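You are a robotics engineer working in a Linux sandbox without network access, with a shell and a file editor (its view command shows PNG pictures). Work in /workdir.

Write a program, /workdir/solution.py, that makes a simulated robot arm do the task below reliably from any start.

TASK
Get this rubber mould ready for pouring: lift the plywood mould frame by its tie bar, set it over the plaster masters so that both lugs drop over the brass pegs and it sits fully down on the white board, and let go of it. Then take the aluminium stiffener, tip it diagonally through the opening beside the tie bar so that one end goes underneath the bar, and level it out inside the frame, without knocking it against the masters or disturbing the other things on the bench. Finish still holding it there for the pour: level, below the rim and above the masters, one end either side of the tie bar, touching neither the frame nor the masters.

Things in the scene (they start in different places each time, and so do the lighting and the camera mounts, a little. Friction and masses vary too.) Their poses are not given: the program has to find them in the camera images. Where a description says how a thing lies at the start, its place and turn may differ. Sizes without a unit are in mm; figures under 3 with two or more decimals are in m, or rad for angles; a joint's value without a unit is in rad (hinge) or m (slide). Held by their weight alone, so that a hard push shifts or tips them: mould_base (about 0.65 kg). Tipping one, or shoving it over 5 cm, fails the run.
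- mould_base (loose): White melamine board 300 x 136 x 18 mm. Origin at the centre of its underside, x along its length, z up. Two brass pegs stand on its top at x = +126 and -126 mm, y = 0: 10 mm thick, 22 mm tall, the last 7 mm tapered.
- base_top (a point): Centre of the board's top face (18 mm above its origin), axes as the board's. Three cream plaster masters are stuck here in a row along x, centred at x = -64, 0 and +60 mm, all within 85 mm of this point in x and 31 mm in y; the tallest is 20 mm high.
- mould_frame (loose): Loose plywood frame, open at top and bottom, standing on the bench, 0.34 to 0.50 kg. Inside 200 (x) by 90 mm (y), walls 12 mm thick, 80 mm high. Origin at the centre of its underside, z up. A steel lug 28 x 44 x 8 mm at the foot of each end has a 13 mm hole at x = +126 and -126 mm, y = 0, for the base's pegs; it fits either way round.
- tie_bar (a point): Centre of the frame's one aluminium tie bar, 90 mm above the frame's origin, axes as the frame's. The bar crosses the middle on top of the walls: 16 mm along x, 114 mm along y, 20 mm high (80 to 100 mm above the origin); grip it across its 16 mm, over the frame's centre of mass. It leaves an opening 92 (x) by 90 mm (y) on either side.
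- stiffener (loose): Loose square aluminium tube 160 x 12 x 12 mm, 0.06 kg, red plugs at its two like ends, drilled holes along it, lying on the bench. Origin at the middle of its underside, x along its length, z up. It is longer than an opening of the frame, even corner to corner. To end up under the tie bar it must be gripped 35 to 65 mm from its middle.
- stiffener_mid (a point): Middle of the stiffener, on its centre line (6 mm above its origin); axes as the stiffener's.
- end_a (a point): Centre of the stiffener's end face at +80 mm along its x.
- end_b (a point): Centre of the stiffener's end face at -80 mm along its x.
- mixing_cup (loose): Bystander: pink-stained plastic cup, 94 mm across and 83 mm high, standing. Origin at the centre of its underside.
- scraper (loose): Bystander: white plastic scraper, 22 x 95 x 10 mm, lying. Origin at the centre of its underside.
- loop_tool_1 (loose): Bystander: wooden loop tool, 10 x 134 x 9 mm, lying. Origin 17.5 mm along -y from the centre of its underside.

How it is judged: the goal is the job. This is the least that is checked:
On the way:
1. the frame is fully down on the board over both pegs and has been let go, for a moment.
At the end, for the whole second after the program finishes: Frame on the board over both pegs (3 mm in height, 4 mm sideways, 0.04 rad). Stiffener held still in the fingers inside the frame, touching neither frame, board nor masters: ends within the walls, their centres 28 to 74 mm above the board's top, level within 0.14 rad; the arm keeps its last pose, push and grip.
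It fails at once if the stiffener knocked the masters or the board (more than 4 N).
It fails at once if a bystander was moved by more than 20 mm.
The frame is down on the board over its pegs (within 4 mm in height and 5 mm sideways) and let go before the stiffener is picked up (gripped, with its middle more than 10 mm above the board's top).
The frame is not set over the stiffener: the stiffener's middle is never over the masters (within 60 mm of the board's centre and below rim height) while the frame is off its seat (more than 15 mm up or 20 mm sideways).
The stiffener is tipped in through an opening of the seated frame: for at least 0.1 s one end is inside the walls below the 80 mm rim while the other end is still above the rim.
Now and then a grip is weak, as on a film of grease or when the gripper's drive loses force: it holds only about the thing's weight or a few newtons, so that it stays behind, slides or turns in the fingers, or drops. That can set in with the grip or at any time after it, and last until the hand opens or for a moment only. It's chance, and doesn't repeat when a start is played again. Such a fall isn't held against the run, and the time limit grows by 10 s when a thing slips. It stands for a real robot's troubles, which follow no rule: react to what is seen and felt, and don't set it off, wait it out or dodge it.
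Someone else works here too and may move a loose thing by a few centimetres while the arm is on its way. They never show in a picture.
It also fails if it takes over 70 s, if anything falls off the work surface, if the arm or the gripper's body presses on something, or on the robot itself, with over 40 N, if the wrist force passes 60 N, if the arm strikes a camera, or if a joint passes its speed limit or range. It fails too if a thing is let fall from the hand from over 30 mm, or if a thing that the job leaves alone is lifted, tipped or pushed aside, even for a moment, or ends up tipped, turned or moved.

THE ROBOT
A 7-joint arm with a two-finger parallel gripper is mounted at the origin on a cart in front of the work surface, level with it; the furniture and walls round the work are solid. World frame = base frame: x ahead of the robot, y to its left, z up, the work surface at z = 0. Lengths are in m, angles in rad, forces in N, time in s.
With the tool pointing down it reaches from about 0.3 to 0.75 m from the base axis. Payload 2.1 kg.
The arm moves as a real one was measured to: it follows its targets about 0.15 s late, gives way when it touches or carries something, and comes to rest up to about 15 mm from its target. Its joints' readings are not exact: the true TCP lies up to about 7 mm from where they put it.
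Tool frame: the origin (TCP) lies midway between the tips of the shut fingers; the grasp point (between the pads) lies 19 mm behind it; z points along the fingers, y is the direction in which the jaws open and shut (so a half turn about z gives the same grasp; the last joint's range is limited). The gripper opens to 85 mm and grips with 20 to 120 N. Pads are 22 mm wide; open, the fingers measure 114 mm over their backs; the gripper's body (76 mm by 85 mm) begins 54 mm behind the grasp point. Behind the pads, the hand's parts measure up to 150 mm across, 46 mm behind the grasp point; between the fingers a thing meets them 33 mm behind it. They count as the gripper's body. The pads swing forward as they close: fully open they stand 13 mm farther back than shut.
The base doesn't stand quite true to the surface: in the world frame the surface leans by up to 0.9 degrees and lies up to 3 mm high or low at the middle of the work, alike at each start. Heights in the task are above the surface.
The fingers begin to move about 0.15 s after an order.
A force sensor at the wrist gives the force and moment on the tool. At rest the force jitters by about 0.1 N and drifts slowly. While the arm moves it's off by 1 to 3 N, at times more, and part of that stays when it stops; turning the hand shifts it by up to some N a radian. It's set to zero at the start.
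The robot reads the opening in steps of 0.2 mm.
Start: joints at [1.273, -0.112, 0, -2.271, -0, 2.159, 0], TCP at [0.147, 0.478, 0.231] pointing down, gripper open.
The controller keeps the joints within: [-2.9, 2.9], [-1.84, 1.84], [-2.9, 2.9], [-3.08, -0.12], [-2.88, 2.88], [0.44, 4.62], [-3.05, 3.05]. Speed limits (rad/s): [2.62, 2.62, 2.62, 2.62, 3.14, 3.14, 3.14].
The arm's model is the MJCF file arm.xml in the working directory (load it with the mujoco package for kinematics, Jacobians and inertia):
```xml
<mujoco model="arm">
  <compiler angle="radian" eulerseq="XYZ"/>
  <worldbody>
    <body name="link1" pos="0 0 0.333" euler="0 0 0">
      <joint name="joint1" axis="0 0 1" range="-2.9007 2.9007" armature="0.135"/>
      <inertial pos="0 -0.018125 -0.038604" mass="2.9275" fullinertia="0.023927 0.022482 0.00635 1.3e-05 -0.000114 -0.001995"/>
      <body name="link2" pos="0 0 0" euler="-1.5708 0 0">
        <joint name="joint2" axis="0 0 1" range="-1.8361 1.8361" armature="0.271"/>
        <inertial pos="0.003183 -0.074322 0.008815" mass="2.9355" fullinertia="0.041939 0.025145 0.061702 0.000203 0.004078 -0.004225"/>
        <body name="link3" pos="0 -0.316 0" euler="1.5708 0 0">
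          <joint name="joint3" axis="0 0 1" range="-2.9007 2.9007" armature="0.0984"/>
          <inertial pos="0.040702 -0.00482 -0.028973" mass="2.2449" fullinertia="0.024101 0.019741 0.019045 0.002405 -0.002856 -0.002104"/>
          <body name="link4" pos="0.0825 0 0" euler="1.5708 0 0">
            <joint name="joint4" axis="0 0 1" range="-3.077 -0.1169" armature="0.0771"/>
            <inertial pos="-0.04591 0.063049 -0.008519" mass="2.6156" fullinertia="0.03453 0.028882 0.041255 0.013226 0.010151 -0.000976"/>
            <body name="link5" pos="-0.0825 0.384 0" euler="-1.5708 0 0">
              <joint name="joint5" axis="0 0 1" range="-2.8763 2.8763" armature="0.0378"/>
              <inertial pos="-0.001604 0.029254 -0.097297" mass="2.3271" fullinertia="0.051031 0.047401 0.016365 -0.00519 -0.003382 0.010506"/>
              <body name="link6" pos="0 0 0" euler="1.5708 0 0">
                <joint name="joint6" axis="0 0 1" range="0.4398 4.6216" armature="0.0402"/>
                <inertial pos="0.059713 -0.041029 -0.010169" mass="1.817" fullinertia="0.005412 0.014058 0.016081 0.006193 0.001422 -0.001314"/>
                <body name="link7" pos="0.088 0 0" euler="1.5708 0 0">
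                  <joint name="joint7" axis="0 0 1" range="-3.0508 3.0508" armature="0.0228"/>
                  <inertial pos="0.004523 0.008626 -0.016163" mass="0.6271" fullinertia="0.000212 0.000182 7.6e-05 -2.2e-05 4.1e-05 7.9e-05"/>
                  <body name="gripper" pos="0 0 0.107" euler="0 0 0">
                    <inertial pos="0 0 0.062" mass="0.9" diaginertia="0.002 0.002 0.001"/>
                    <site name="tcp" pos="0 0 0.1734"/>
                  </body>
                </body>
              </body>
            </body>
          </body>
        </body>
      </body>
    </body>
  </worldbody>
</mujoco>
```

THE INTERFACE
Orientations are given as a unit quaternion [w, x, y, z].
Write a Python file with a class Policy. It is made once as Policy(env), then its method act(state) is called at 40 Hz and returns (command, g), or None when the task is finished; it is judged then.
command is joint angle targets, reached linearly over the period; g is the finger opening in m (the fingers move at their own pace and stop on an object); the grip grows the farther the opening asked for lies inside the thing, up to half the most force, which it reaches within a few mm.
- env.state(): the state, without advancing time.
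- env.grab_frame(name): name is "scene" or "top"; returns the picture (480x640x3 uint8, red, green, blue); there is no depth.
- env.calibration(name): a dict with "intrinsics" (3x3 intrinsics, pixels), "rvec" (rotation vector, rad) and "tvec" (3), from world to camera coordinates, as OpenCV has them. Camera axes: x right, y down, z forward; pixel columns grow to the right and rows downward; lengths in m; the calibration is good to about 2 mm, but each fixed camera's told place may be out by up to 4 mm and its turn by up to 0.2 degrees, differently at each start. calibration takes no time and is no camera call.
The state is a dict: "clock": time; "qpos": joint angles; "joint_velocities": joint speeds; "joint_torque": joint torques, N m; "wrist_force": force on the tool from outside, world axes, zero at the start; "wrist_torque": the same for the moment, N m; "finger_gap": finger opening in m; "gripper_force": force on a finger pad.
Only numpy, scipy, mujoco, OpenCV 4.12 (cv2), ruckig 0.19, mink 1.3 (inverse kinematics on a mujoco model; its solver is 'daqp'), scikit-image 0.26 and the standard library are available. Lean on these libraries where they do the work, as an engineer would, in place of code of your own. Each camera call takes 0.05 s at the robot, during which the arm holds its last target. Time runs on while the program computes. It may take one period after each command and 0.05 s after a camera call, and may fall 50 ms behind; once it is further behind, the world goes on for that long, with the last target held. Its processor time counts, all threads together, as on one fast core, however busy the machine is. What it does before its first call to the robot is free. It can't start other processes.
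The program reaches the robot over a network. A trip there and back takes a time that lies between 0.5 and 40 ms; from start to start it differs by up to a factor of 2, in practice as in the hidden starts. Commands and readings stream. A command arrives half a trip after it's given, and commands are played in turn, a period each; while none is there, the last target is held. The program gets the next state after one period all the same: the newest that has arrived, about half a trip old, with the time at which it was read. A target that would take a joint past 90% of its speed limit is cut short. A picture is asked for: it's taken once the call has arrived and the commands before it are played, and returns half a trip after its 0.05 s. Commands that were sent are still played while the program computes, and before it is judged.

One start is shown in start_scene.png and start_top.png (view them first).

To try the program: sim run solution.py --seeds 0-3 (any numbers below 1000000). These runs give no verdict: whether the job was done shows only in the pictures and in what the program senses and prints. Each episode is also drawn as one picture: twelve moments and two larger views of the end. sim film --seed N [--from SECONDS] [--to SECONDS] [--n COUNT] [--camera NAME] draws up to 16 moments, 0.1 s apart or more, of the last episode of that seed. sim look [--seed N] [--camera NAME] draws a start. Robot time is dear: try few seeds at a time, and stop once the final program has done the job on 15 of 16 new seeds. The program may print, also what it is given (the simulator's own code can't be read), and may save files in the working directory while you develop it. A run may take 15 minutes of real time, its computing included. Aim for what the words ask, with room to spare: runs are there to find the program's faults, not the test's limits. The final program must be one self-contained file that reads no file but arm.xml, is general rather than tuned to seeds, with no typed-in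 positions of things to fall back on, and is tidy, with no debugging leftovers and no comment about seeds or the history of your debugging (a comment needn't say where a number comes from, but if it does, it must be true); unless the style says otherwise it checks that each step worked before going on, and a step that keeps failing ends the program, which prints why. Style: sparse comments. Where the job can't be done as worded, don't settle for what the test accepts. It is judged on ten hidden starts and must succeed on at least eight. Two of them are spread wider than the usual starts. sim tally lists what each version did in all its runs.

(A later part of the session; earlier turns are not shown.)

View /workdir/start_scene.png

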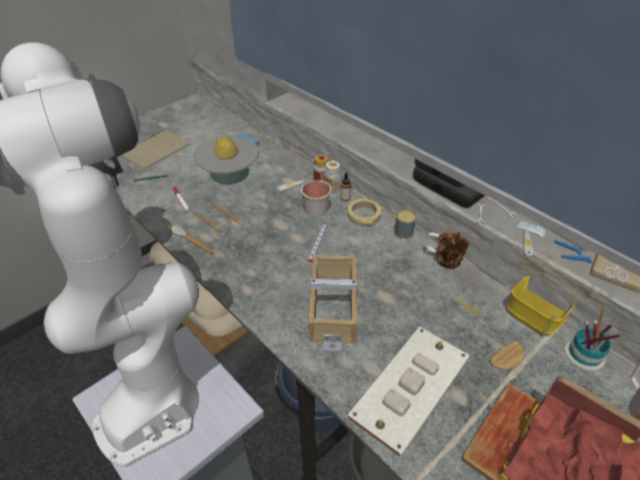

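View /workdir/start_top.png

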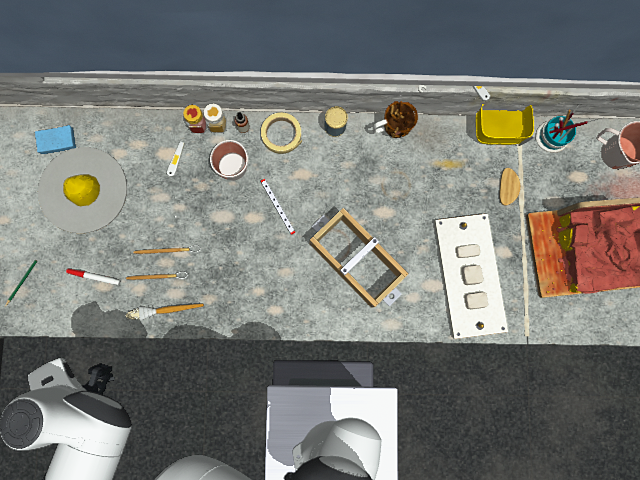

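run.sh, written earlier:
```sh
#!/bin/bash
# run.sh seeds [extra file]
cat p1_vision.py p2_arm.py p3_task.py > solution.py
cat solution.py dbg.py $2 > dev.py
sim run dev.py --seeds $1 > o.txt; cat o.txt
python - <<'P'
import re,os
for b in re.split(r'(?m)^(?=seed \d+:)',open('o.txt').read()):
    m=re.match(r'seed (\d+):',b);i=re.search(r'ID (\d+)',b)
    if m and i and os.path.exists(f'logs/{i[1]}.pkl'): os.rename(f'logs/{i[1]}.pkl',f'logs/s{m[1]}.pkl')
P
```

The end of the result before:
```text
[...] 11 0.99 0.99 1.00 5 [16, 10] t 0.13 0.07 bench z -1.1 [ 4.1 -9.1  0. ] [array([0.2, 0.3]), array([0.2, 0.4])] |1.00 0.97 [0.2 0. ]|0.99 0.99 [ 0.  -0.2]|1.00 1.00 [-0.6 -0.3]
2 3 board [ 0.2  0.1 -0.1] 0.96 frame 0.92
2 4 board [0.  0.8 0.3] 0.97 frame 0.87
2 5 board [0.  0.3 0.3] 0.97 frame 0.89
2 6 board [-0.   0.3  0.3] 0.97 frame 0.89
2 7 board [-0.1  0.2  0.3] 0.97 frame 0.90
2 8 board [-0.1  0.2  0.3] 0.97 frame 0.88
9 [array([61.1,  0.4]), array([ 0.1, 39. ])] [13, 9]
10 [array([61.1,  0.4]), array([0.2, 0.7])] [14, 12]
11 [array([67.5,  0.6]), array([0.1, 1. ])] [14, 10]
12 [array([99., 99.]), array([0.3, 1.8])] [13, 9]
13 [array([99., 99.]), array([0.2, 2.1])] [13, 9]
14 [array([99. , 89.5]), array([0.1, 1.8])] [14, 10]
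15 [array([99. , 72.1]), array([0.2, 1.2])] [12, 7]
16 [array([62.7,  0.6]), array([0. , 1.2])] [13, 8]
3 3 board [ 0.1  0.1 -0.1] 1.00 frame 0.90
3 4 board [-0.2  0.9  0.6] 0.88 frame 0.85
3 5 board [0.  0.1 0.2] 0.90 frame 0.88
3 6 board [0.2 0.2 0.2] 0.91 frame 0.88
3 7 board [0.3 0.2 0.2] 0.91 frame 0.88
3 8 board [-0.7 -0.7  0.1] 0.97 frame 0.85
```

```bash
cd /workdir; cat > dbg.py <<'E'

import pickle as _pk
np.set_printoptions(precision=1,suppress=True,linewidth=200)
_P=Policy
_fit=fit;_last=[0]
def fit(*a,**k):
    r=_fit(*a,**k);_last[0]=r[1];return r
def _d(A,B):
    D=inv(B)@A;return '%s%s'%(D[:3,3]*1e3,np.round(rotvec_of(D)*1e3).astype(int))
class Policy(_P):
    def __init__(s,env):
        s.L=[];s.P=[];s.ev=[];s.saved=0;super().__init__(env);s.id=int(abs(env.calibration('top')['tvec'][0])*1e8);print('ID',s.id)
    def say(s,*a): s.ev.append('%.1f '%s.state['clock']+' '.join(map(str,a)))
    def look(s):
        super().look(); s.P.append(dict(t=s.state['clock'],st=s.state,im=[v.rgb.astype(np.uint8) for v in s.views],arm=s.views[0].arm,fits=[],grip=getattr(s,'grip',None),hand=s.hand(),before={k:getattr(s,k,None) for k in('board','frame','tube')}))
    def rec(s,n): s.P[-1]['fits'].append((n,getattr(s,n),None))
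    def find_board(s):
        b=s.board
        try: super().find_board()
        finally: s.rec('board');s.say('  board',_d(s.board,b),'%.2f'%_last[0],'frame/board',_d(facing_like(s.frame,s.board),s.board))
    def find_frame(s):
        b=s.frame
        try: super().find_frame()
        finally: s.rec('frame');s.say('  frame',_d(s.frame,b),'%.2f'%_last[0])
    def find_frame_anywhere(s):
        super().find_frame_anywhere();s.rec('frame');s.say('  anyframe',_d(s.frame,np.eye(4)),tilt_of(s.frame))
    def find_tube_anywhere(s):
        super().find_tube_anywhere();s.rec('tube');s.say('  anytube',_d(s.tube,np.eye(4)),'in frame',_d(s.tube,s.frame))
    def track_held_frame(s):
        b=s.hand()@s.grip
        try: super().track_held_frame()
        finally: s.rec('frame');s.say('  heldframe',_d(s.frame,b),'%.2f'%_last[0],'grip',s.grip[:3,3]*1e3,'z %.1f'%(s.frame[2,3]*1e3),'Fz %.1f'%s.force()[2])
    def track_held_tube(s):
        b=s.hand()@s.grip
        try: super().track_held_tube()
        finally: s.rec('tube');s.say('  heldtube',_d(s.tube,b),'score %.1f'%s.plug_score([s.tube])[0],'tilt %.2f off %.0f'%(tilt_of(s.grip),inv(s.grip)[0,3]*1e3),'stage',s.stage,_d(s.tube,s.frame@way_in(s.stage or 0)) if s.stage is not None else '')
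    def follow(s,*a,**k):
        r=yield from super().follow(*a,**k)
        if r: s.say('  stopped at',s.hand()[:3,3]*1e3,s.force())
        return r
    def act(s,st):
        if hasattr(s,'inject'): s.inject(st)
        try: r=super().act(st)
        except Exception:
            import traceback;print(traceback.format_exc());r=None
        if r is None or st['clock']>69+10*s.saved:
            s.saved+=1
            if hasattr(s,'tube') and r is None:
                E=apply(inv(s.frame)@s.tube,np.array([(-.08,0,0),(.08,0,0)]))*1e3;print('END t %.1f ends'%st['clock'],E.ravel(),'gap',st['finger_gap'],'frame/board',_d(facing_like(s.frame,s.board),s.board),'far' if s.frame[0,0]>0 else 'near')
            _pk.dump(dict(L=s.L,P=s.P,ev=s.ev,cams=[(c.K,c.T) for c in s.cameras.values()],fixed=[c.fixed_spots for c in s.cameras.values()],base=s.arm.base),open('logs/%d.pkl'%s.id,'wb'))
        if r is not None:
            if hasattr(s,'gover') and s.gover is not None: r=(r[0],s.gover)
            s.L.append((st,r[0].copy(),r[1],s.arm.history[0].copy(),s.arm.trim.copy()))
        return r
def _wrap(n):
    f=getattr(_P,n)
    def g(s,*a,**k):
        s.say(n);s.phase=n;r=yield from f(s,*a,**k);return r
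    setattr(Policy,n,g)
for _n in 'pick_frame aim_frame seat_frame pick_tube bring_tube insert_tube recover put_tube_back put_frame_back fingers'.split(): _wrap(_n)
E
cat > ev.py <<'E'
import pickle,sys
for s in sys.argv[1:]: print('==',s);print('\n'.join(pickle.load(open(f'logs/s{s}.pkl','rb'))['ev']))
E
./run.sh 0-3; python ev.py 0 1
```

```text
seed 0: ran (36.78 s, 0.16 s of it while the program computed)
  peaks (forces smoothed over 0.04 s; joint_speed as a share of its limit): {'wrist_N': 10.1, 'joint_speed': 0.68}
  printed:
    ID 8409147
    Done: the frame is seated and the stiffener is held level inside it.
    END t 35.4 ends [-78.9   1.7  53.4  81.1   1.7  53.1] gap 0.009828 frame/board [-1.9  0.6 18.5][-1  1 -1] near
seed 1: ran (36.41 s, 0.28 s of it while the program computed)
  peaks (forces smoothed over 0.04 s; joint_speed as a share of its limit): {'wrist_N': 12.63, 'joint_speed': 0.39}
  printed:
    ID 7654873
    Done: the frame is seated and the stiffener is held level inside it.
    END t 35.1 ends [-77.2   1.1  53.3  82.8   1.   55.7] gap 0.009828 frame/board [ 1.1 -0.8 17.9][ 2  0 -1] near
seed 2: ran (37.91 s, 0.42 s of it while the program computed)
  peaks (forces smoothed over 0.04 s; joint_speed as a share of its limit): {'wrist_N': 12.59, 'joint_speed': 0.38}; upsets: ['mould_frame was moved 19 mm at 1.9 s']
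  printed:
    ID 8960220
    Done: the frame is seated and the stiffener is held level inside it.
    END t 36.6 ends [-78.3   2.8  53.5  81.7   2.1  55.2] gap 0.009828 frame/board [-1.4  1.1 18.5][-2  2 -2] near
seed 3: ran (37.9 s, 0.55 s of it while the program computed)
  peaks (forces smoothed over 0.04 s; joint_speed as a share of its limit): {'wrist_N': 9.28, 'joint_speed': 0.53}; upsets: ['mould_frame was moved 25 mm at 2.2 s']
  printed:
    ID 8199919
    Done: the frame is seated and the stiffener is held level inside it.
    END t 36.6 ends [-80.4   1.4  55.1  79.6   0.3  52.7] gap 0.009828 frame/board [ 1.4 -0.4 18.2][1 0 8] far
seed 0 drawn, picture: /workdir/pics/film_19_0.png
seed 1 drawn, picture: /workdir/pics/film_19_1.png
seed 2 drawn, picture: /workdir/pics/film_19_2.png
seed 3 drawn, picture: /workdir/pics/film_19_3.png
4 run
== 0
0.0 pick_frame
2.9   frame [-0.1 -0.  -0.1][-1  3 -1] 0.93
4.0   frame [-0.   0.2 -0.1][ 0  0 -1] 0.91
4.0 fingers
6.2   heldframe [-2.7  1.9  0. ][25  5 18] 0.87 grip [ 1.9 -3.8 70.1] z 73.4 Fz -3.4
6.2   board [ 0.  -0.  -0.1][1 1 0] 0.99 frame/board [ -81.  -296.6   74. ][ -25   -1 -319]
6.2 seat_frame
8.1 aim_frame
8.5   heldframe [3.4 0.9 0.2][ -7 -17  -4] 0.92 grip [ 2.9 -0.5 69.8] z 72.3 Fz -3.4
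8.5   board [0.4 0.2 0.6][ 0  1 -1] 0.87 frame/board [-2.8 -0.7 72.2][ 8 19 -3]
9.7   heldframe [-0.2 -0.1 -0.1][1 0 1] 0.89 grip [ 2.8 -0.7 69.9] z 49.6 Fz -3.3
9.7   board [0.1 0.1 0. ][0 0 1] 0.97 frame/board [-0.2  0.1 49.4][-1  0  1]
11.3   stopped at [ 452.7 -246.    89.2] [-2.6 -0.3  5.9]
11.4   heldframe [-0.   0.2  0.5][4 2 0] 0.89 grip [ 3.1 -0.8 69.4] z 19.6 Fz 9.2
11.4 fingers
12.9   board [-0.1 -0.1 -0.1][0 0 0] 0.96 frame/board [-2.   0.5 19.5][-2  6 -1]
12.9 pick_tube
16.8   board [-0.3  0.  -0.2][ 0 -1  0] 1.00 frame/board [-1.8  0.1 18.8][-11   7  -1]
16.8   frame [-0.   0.6 -0.1][11 -5 -1] 0.98
18.4   stopped at [441.9 315.3   0.6] [-0.9 -2.5  7.7]
19.3 fingers
19.8 insert_tube
19.8 bring_tube
21.1   heldtube [-0.1 -2.5  1.2][ 0 -1  0] score 3.0 tilt 0.00 off 50 stage None 
25.4   heldtube [-2.4 -3.8  0.9][0 4 2] score 2.9 tilt 0.00 off 52 stage None 
25.4   frame [-0.2 -0.2 -0.2][-2 -1  0] 0.90
28.0   heldtube [ 0.2 -0.9 -0. ][0 8 4] score 1.9 tilt 0.01 off 52 stage 0.9999999999999998 [-0.5  0.3 -0.6][0 8 3]
28.0   frame [ 0.1 -0.   0. ][ 1  0 -1] 0.87
30.4   heldtube [-0.1 -0.3 -0.1][ 0 -1  2] score 1.9 tilt 0.01 off 52 stage 2.999999999999999 [-0.6  0.1 -0.4][0 0 0]
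32.6   heldtube [ 1.3  1.5 -0.3][0 2 1] score 3.0 tilt 0.01 off 51 stage 4.5 [-0.   1.7  0.4][2 8 3]
35.1   heldtube [ 0.5  2.  -0.2][0 0 0] score 3.0 tilt 0.01 off 50 stage 6.0 [ 1.1  1.9 -0.7][0 1 1]
35.1   frame [0.1 0.2 0. ][0 0 2] 0.88
== 1
0.0 pick_frame
3.6   frame [ 0.1 -0.2  0.3][-2  0 -1] 0.83
4.9   frame [ 0.1 -0.   0. ][-1  0  0] 0.85
4.9 fingers
7.0   heldframe [-6.3  0.7 -1.2][ 4 12 14] 0.90 grip [-0.5 -7.3 71.1] z 72.0 Fz -3.7
7.0   board [-0.  -0.   0.2][ 0 -2  0] 0.99 frame/board [ -64.7 -355.2   72.4][  2 -11 737]
7.0 seat_frame
9.1 aim_frame
9.6   heldframe [ 8.6 -4.9  1.8][-25 -18   2] 0.91 grip [-5.4  1.4 69.4] z 73.9 Fz -3.5
9.6   board [-0.2 -0.1  0. ][ 0  0 -1] 0.91 frame/board [-9.1  4.7 74.2][25 15  4]
10.8   heldframe [ 0.3 -0.3 -0.7][-6 -5  5] 0.90 grip [-5.7  1.7 70.1] z 49.1 Fz -3.7
10.8   board [-0.4  0.1  0.2][0 0 0] 0.96 frame/board [ 0.5  0.4 49.2][4 4 5]
12.4   stopped at [546.   34.3  88.8] [-2.6 -0.4  5.3]
12.5   heldframe [ 0.3 -0.6  1. ][-9 -4  1] 0.93 grip [-6.2  2.  69. ] z 19.4 Fz 9.0
12.5 fingers
14.1   board [ 0.2  0.  -0.1][0 0 0] 0.97 frame/board [ 1.3  0.3 19.5][9 0 2]
14.1 pick_tube
17.4   board [ 0.2 -0.2  0. ][0 0 0] 0.94 frame/board [ 1.5  1.  18. ][24 -1  0]
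17.4   frame [0.5 1.7 0.2][22  1 -7] 0.93
19.0   stopped at [493.7 201.    3.9] [-4.8 -1.3  9.5]
19.9 fingers
20.4 insert_tube
20.4 bring_tube
21.6   heldtube [-0.4 -4.4  1.4][0 5 2] score 2.9 tilt 0.01 off 52 stage None 
25.1   heldtube [-3.4 -4.1  1.9][ 0 -3  1] score 2.9 tilt 0.00 off 55 stage None 
25.1   frame [ 0.   0.1 -0. ][-1 -2  6] 0.91
27.7   heldtube [-0.6 -0.5 -0.3][ 0 -4  1] score 3.0 tilt 0.00 off 56 stage 0.9999999999999998 [-1.6  0.1 -0.9][ 0 -5  1]
27.7   frame [-0.2 -0.1  0. ][ 0 -1 -1] 0.88
30.1   heldtube [-0.4  0.8 -0.2][0 2 0] score 2.0 tilt 0.00 off 56 stage 2.999999999999999 [-1.8  0.7 -0.6][0 4 1]
32.2   heldtube [-0.7 -0.5  0.6][0 6 2] score 2.0 tilt 0.01 off 57 stage 4.5 [ 1.1 -0.4  0.6][-1  7  1]
34.7   heldtube [1.5 1.6 0.7][  0 -12  -1] score 2.9 tilt 0.01 off 55 stage 6.0 [3.  1.1 0.4][ -1 -13   0]
34.7   frame [ 0.1  0.1 -0.2][0 2 1] 0.85
```

View /workdir/pics/film_19_0.png

```bash
cd /workdir; python ev.py 3 | tail -22; ./run.sh 4-11 | grep -v drawn
```

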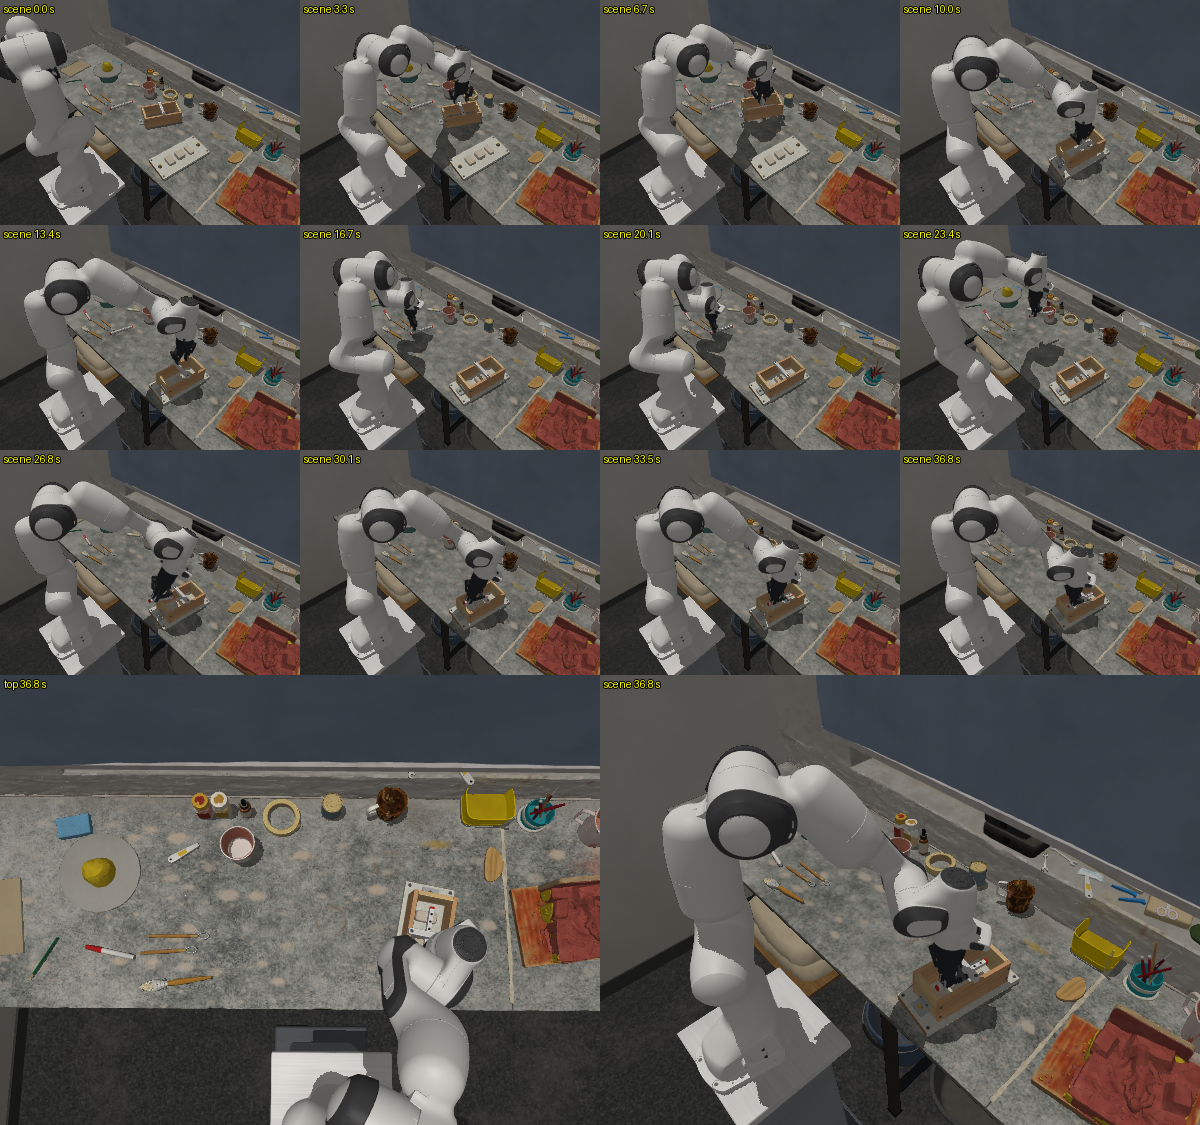

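```text
11.9   heldframe [-0.2 -0.6  0. ][-5 -3  1] 0.84 grip [-3.7  1.2 71.3] z 49.3 Fz -5.3
11.9   board [ 0.3 -0.1  0.1][0 1 1] 0.94 frame/board [-1.4  0.1 49.2][4 2 0]
13.6   stopped at [538.9  70.8  89.9] [-2.4 -0.7  4.3]
13.7   heldframe [0.  0.6 0.8][ 2 -1 -3] 0.88 grip [-3.1  1.2 70.5] z 19.1 Fz 7.7
13.7 fingers
15.3   board [-0.3 -0.  -0.3][ 0 -1 -2] 0.97 frame/board [ 1.5  0.  19.3][-1 -2 -1]
15.3 pick_tube
19.0   board [ 0.1 -0.5 -0.2][ 0  0 -2] 0.99 frame/board [ 1.7  0.6 17.4][16 -5  0]
19.0   frame [-0.7 -1.5  1.2][-14   3  -5] 0.87
20.4   stopped at [549.  250.4   4.4] [-2.5 -1.2  6.4]
21.4 fingers
21.9 insert_tube
21.9 bring_tube
23.1   heldtube [0.6 0.1 0.3][0 3 0] score 1.0 tilt 0.00 off 51 stage None 
26.5   heldtube [-1.7  1.5  0.3][ 0 -4  2] score 1.9 tilt 0.00 off 53 stage None 
26.5   frame [-0.4 -0.2 -0.2][-1  2  4] 0.83
29.3   heldtube [-0.2 -0.7  0.2][ 0 -4  1] score 1.9 tilt 0.01 off 53 stage 0.9999999999999998 [-1.4 -1.2 -0.3][ 0 -3  1]
29.3   frame [-0.   0.3 -0.3][0 0 1] 0.86
31.7   heldtube [ 0.5 -1.6 -0.5][ 0 -4  1] score 1.0 tilt 0.01 off 52 stage 2.999999999999999 [-0.  -1.4  0.5][ 0 -1  1]
33.7   heldtube [0.2 0.4 0.2][0 2 0] score 1.0 tilt 0.01 off 52 stage 4.5 [0.8 0.9 0.1][ 1  5 -2]
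36.1   heldtube [-0.3  1.1  0.2][ 0 12  0] score 1.9 tilt 0.00 off 52 stage 6.0 [ 0.5  1.4 -0. ][ 0 15  1]
36.1   frame [0.8 0.5 0.1][-1  0  8] 0.76
seed 4: ran (35.58 s, 0.64 s of it while the program computed)
  peaks (forces smoothed over 0.04 s; joint_speed as a share of its limit): {'wrist_N': 15.39, 'joint_speed': 0.39}
  printed:
    ID 8074702
    Done: the frame is seated and the stiffener is held level inside it.
    END t 34.2 ends [-79.3   1.4  53.9  80.7   1.3  54.3] gap 0.009828 frame/board [-1.1  1.  18.6][ 0  2 -3] near
seed 5: ran (35.38 s, 0.64 s of it while the program computed)
  peaks (forces smoothed over 0.04 s; joint_speed as a share of its limit): {'wrist_N': 10.47, 'joint_speed': 0.42}
  printed:
    ID 8074187
    Done: the frame is seated and the stiffener is held level inside it.
    END t 34.0 ends [-77.4   3.4  52.8  82.6   2.9  52.9] gap 0.009828 frame/board [-0.9  1.6 17.8][-2  1  0] near
seed 6: ran (36.82 s, 0.15 s of it while the program computed)
  peaks (forces smoothed over 0.04 s; joint_speed as a share of its limit): {'wrist_N': 16.43, 'joint_speed': 0.52}
  printed:
    ID 5279392
    Done: the frame is seated and the stiffener is held level inside it.
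    END t 35.5 ends [-78.1   3.7  50.   81.9   3.1  53.9] gap 0.009828 frame/board [ 0.5 -1.4 18.7][ 2 -1  0] near
seed 7: ran (37.28 s, 0.81 s of it while the program computed)
  peaks (forces smoothed over 0.04 s; joint_speed as a share of its limit): {'wrist_N': 12.18, 'joint_speed': 0.62}
  printed:
    ID 5865585
    Done: the frame is seated and the stiffener is held level inside it.
    END t 36.0 ends [-78.4   2.5  54.1  81.6   3.8  54.3] gap 0.009828 frame/board [-2.1  0.5 17.7][-3  0 -5] near
seed 8: ran (38.18 s, 0.59 s of it while the program computed)
  peaks (forces smoothed over 0.04 s; joint_speed as a share of its limit): {'wrist_N': 14.97, 'joint_speed': 0.35}; upsets: ['mould_frame was moved 16 mm at 2.1 s']
  printed:
    ID 7915597
    Done: the frame is seated and the stiffener is held level inside it.
    END t 36.9 ends [-78.4   2.4  52.   81.6   1.9  53.9] gap 0.009828 frame/board [ 0.7 -1.1 18.8][ 0 -2 -4] near
seed 9: ran (41.42 s, 1.31 s of it while the program computed)
  peaks (forces smoothed over 0.04 s; joint_speed as a share of its limit): {'wrist_N': 11.05, 'joint_speed': 0.43}; upsets: ['mould_frame was moved 22 mm at 2.8 s']
  printed:
    ID 8362755
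    Done: the frame is seated and the stiffener is held level inside it.
    END t 40.1 ends [-80.7   2.2  52.2  79.3   2.4  52.4] gap 0.008892 frame/board [ 1.8 -1.8 18.3][ 0 -1 -2] near
seed 10: ran (36.64 s, 0.53 s of it while the program computed)
  peaks (forces smoothed over 0.04 s; joint_speed as a share of its limit): {'wrist_N': 12.63, 'joint_speed': 0.54}
  printed:
    ID 6765391
    Done: the frame is seated and the stiffener is held level inside it.
    END t 35.3 ends [-79.    1.4  53.5  81.    1.7  53.3] gap 0.009672 frame/board [-1.1  0.5 18.5][-2  1  0] near
seed 11: ran (37.81 s, 0.34 s of it while the program computed)
  peaks (forces smoothed over 0.04 s; joint_speed as a share of its limit): {'wrist_N': 14.43, 'joint_speed': 0.43}
  printed:
    ID 7082995
    Done: the frame is seated and the stiffener is held level inside it.
    END t 36.5 ends [-78.5   0.7  54.2  81.5   0.9  54.6] gap 0.009828 frame/board [-1.4 -0.2 18.9][-1  2 -7] near
8 run
```

```bash
cd /workdir; python ev.py 9; python - <<'E'
import pickle,numpy as np
np.set_printoptions(precision=1,suppress=True,linewidth=200)
for s in range(12):
    D=pickle.load(open(f'logs/s{s}.pkl','rb'));L=D['L']
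    t0=[float(e.split()[0]) for e in D['ev'] if 'heldtube' in e][1]
    F=np.array([l[0]['wrist_force'] for l in L if l[0]['clock']>t0+1]);F=(F[2:]+F[1:-1]+F[:-2])/3
    print(s,'F range in insertion',np.ptp(F,axis=0),[e.split('score')[1][:4] for e in D['ev'] if 'heldtube' in e],'min fsup',min(float(e.split('] ')[-1][:4]) for e in D['ev'] if '  frame' in e),[e.split(']')[2][:5] for e in D['ev'] if 'heldframe' in e],[e.split(']')[2][:5] for e in D['ev'] if '  board' in e])
E
```

```text
== 9
0.0 pick_frame
3.8   frame [15.7 15.2  0.1][-4 -2  2] 0.98
5.2   frame [0.1 0.1 0.2][ 0  0 -1] 0.92
6.6   frame [-0.  -0.1 -0.2][0 0 1] 0.90
6.6 fingers
8.8   heldframe [-2.2 -1.7 -1.4][-18   5  16] 0.90 grip [-2.2 -2.1 71.6] z 70.8 Fz -4.6
8.8   board [ 0.1  0.1 -0.2][-1 -2 -1] 0.99 frame/board [ 115.8 -260.3   71. ][  16   -3 -356]
8.8 seat_frame
10.7 aim_frame
11.2   heldframe [0.7 1.4 3.5][ 2  2 -6] 0.86 grip [-0.7 -1.5 68.2] z 75.7 Fz -4.5
11.2   board [-0.2 -0.1  0.3][0 0 1] 0.95 frame/board [-1.2 -1.1 75.9][ -5  -5 -10]
12.2   heldframe [0.1 0.4 0.5][ 1 -1  2] 0.87 grip [-0.3 -1.3 67.7] z 49.6 Fz -4.6
12.2   board [-0.3 -0.   0.1][0 0 0] 0.90 frame/board [ 0.5 -0.7 49.6][-1  1  3]
13.8   stopped at [447.8 -45.2  88.1] [-3.8 -1.   5.2]
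13.9   heldframe [0.2 0.4 0.6][-2 -2  0] 0.84 grip [ 0.2 -1.1 67.1] z 20.7 Fz 9.1
13.9 fingers
15.6   board [ 0.2  0.2 -0.1][0 0 0] 0.96 frame/board [ 1.4 -1.1 20.9][ 1 -3  0]
15.6 pick_tube
19.5   board [ 0.  -0.1  0. ][0 0 0] 0.99 frame/board [ 1.9  0.2 18.8][24 -3  0]
19.5   frame [ 0.5  2.1 -0. ][24 -2 -1] 0.78
21.2   stopped at [449.4 305.9   3.1] [-2.6 -2.2  5.9]
22.2 fingers
22.7 insert_tube
22.7 bring_tube
23.9   heldtube [-0.8 -1.3  0.6][ 0 -5 -1] score 1.0 tilt 0.01 off 49 stage None 
27.8   heldtube [ 6.6 -6.3 -8.9][  -1 -200    6] score 2.5 tilt 0.20 off 44 stage None 
27.8   frame [-0.5 -0.2 -0.3][-2 -1 -1] 0.71
29.6   heldtube [-2.5 -3.6 -0.8][ 0  6 10] score 2.5 tilt 0.20 off 47 stage None 
29.6   frame [ 0.  0. -0.][1 1 0] 0.71
31.7   heldtube [-0.7  1.7 -0.6][ 0 -2  4] score 1.9 tilt 0.20 off 48 stage 0.9999999999999998 [-1.9  1.9 -1.7][-1 -1  2]
31.7   frame [-0.   0.1 -0. ][ 1 -1  0] 0.69
34.4   heldtube [ 0.7  0.7 -0.9][ 0 -3  3] score 2.9 tilt 0.20 off 47 stage 2.999999999999999 [ 1.5  1.  -1.6][-2 -8  0]
36.9   heldtube [ 1.4  2.1 -0.7][ 0 -6  0] score 3.0 tilt 0.21 off 45 stage 4.5 [0.3 2.1 0.6][ 2 -4  2]
39.5   heldtube [ 0.6  2.6 -0.4][0 0 1] score 3.0 tilt 0.21 off 45 stage 6.0 [-0.6  2.3 -1.8][ 1 -1  2]
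39.5   frame [ 0.1 -0.  -0.1][0 0 1] 0.75
0 F range in insertion [1.3 1.1 1.9] [' 3.0', ' 2.9', ' 1.9', ' 1.9', ' 3.0', ' 3.0'] min fsup 0.87 [' 0.87', ' 0.92', ' 0.89', ' 0.89'] [' 0.99', ' 0.87', ' 0.97', ' 0.96', ' 1.00']
1 F range in insertion [1.3 0.9 2.1] [' 2.9', ' 2.9', ' 3.0', ' 2.0', ' 2.0', ' 2.9'] min fsup 0.83 [' 0.90', ' 0.91', ' 0.90', ' 0.93'] [' 0.99', ' 0.91', ' 0.96', ' 0.97', ' 0.94']
2 F range in insertion [1.2 0.8 2.1] [' 3.0', ' 2.7', ' 1.9', ' 2.0', ' 3.9', ' 3.0'] min fsup 0.84 [' 0.91', ' 0.87', ' 0.88', ' 0.91', ' 0.89'] [' 0.96', ' 0.95', ' 0.97', ' 0.99', ' 0.97', ' 0.99']
3 F range in insertion [1.1 0.9 2. ] [' 1.0', ' 1.9', ' 1.9', ' 1.0', ' 1.0', ' 1.9'] min fsup 0.76 [' 0.90', ' 0.86', ' 0.84', ' 0.88'] [' 1.00', ' 0.95', ' 0.94', ' 0.97', ' 0.99']
4 F range in insertion [1.1 1.1 2.1] [' 2.0', ' 2.9', ' 1.9', ' 2.0', ' 3.8', ' 2.9'] min fsup 0.72 [' 0.92', ' 0.85', ' 0.85', ' 0.86'] [' 1.00', ' 0.90', ' 0.93', ' 0.86', ' 0.98']
5 F range in insertion [1.3 0.9 1.8] [' 2.0', ' 2.8', ' 2.9', ' 3.0', ' 2.0', ' 3.0'] min fsup 0.77 [' 0.96', ' 0.90', ' 0.91', ' 0.92'] [' 1.00', ' 0.94', ' 0.98', ' 0.95', ' 0.98']
6 F range in insertion [1.6 0.9 1.7] [' 3.0', ' 2.0', ' 1.0', ' 2.0', ' 2.9', ' 2.8'] min fsup 0.87 [' 0.96', ' 0.87', ' 0.92', ' 0.88'] [' 1.00', ' 0.96', ' 0.96', ' 0.97', ' 0.98']
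7 F range in insertion [0.9 1.  2.1] [' 2.0', ' 2.9', ' 3.0', ' 2.9', ' 2.0', ' 3.0'] min fsup 0.68 [' 0.87', ' 0.83', ' 0.90', ' 0.87'] [' 0.98', ' 0.93', ' 0.97', ' 0.98', ' 0.99']
8 F range in insertion [1.1 1.  2.1] [' 2.0', ' 2.8', ' 2.0', ' 1.0', ' 3.0', ' 2.9'] min fsup 0.83 [' 0.90', ' 0.86', ' 0.94', ' 0.91', ' 0.89'] [' 0.98', ' 0.94', ' 0.92', ' 0.95', ' 0.89', ' 0.94']
9 F range in insertion [1.7 1.2 2. ] [' 1.0', ' 2.5', ' 2.5', ' 1.9', ' 2.9', ' 3.0', ' 3.0'] min fsup 0.69 [' 0.90', ' 0.86', ' 0.87', ' 0.84'] [' 0.99', ' 0.95', ' 0.90', ' 0.96', ' 0.99']
10 F range in insertion [1.  0.7 1.8] [' 2.9', ' 2.6', ' 1.9', ' 1.9', ' 2.9', ' 2.9'] min fsup 0.82 [' 0.93', ' 0.92', ' 0.93', ' 0.90'] [' 1.00', ' 0.97', ' 0.97', ' 0.97', ' 0.99']
11 F range in insertion [1.1 0.9 1.5] [' 2.9', ' 1.8', ' 1.9', ' 2.0', ' 3.9', ' 3.0'] min fsup 0.82 [' 0.97', ' 0.93', ' 0.86', ' 0.93'] [' 0.99', ' 0.90', ' 0.97', ' 0.96', ' 0.98']
```

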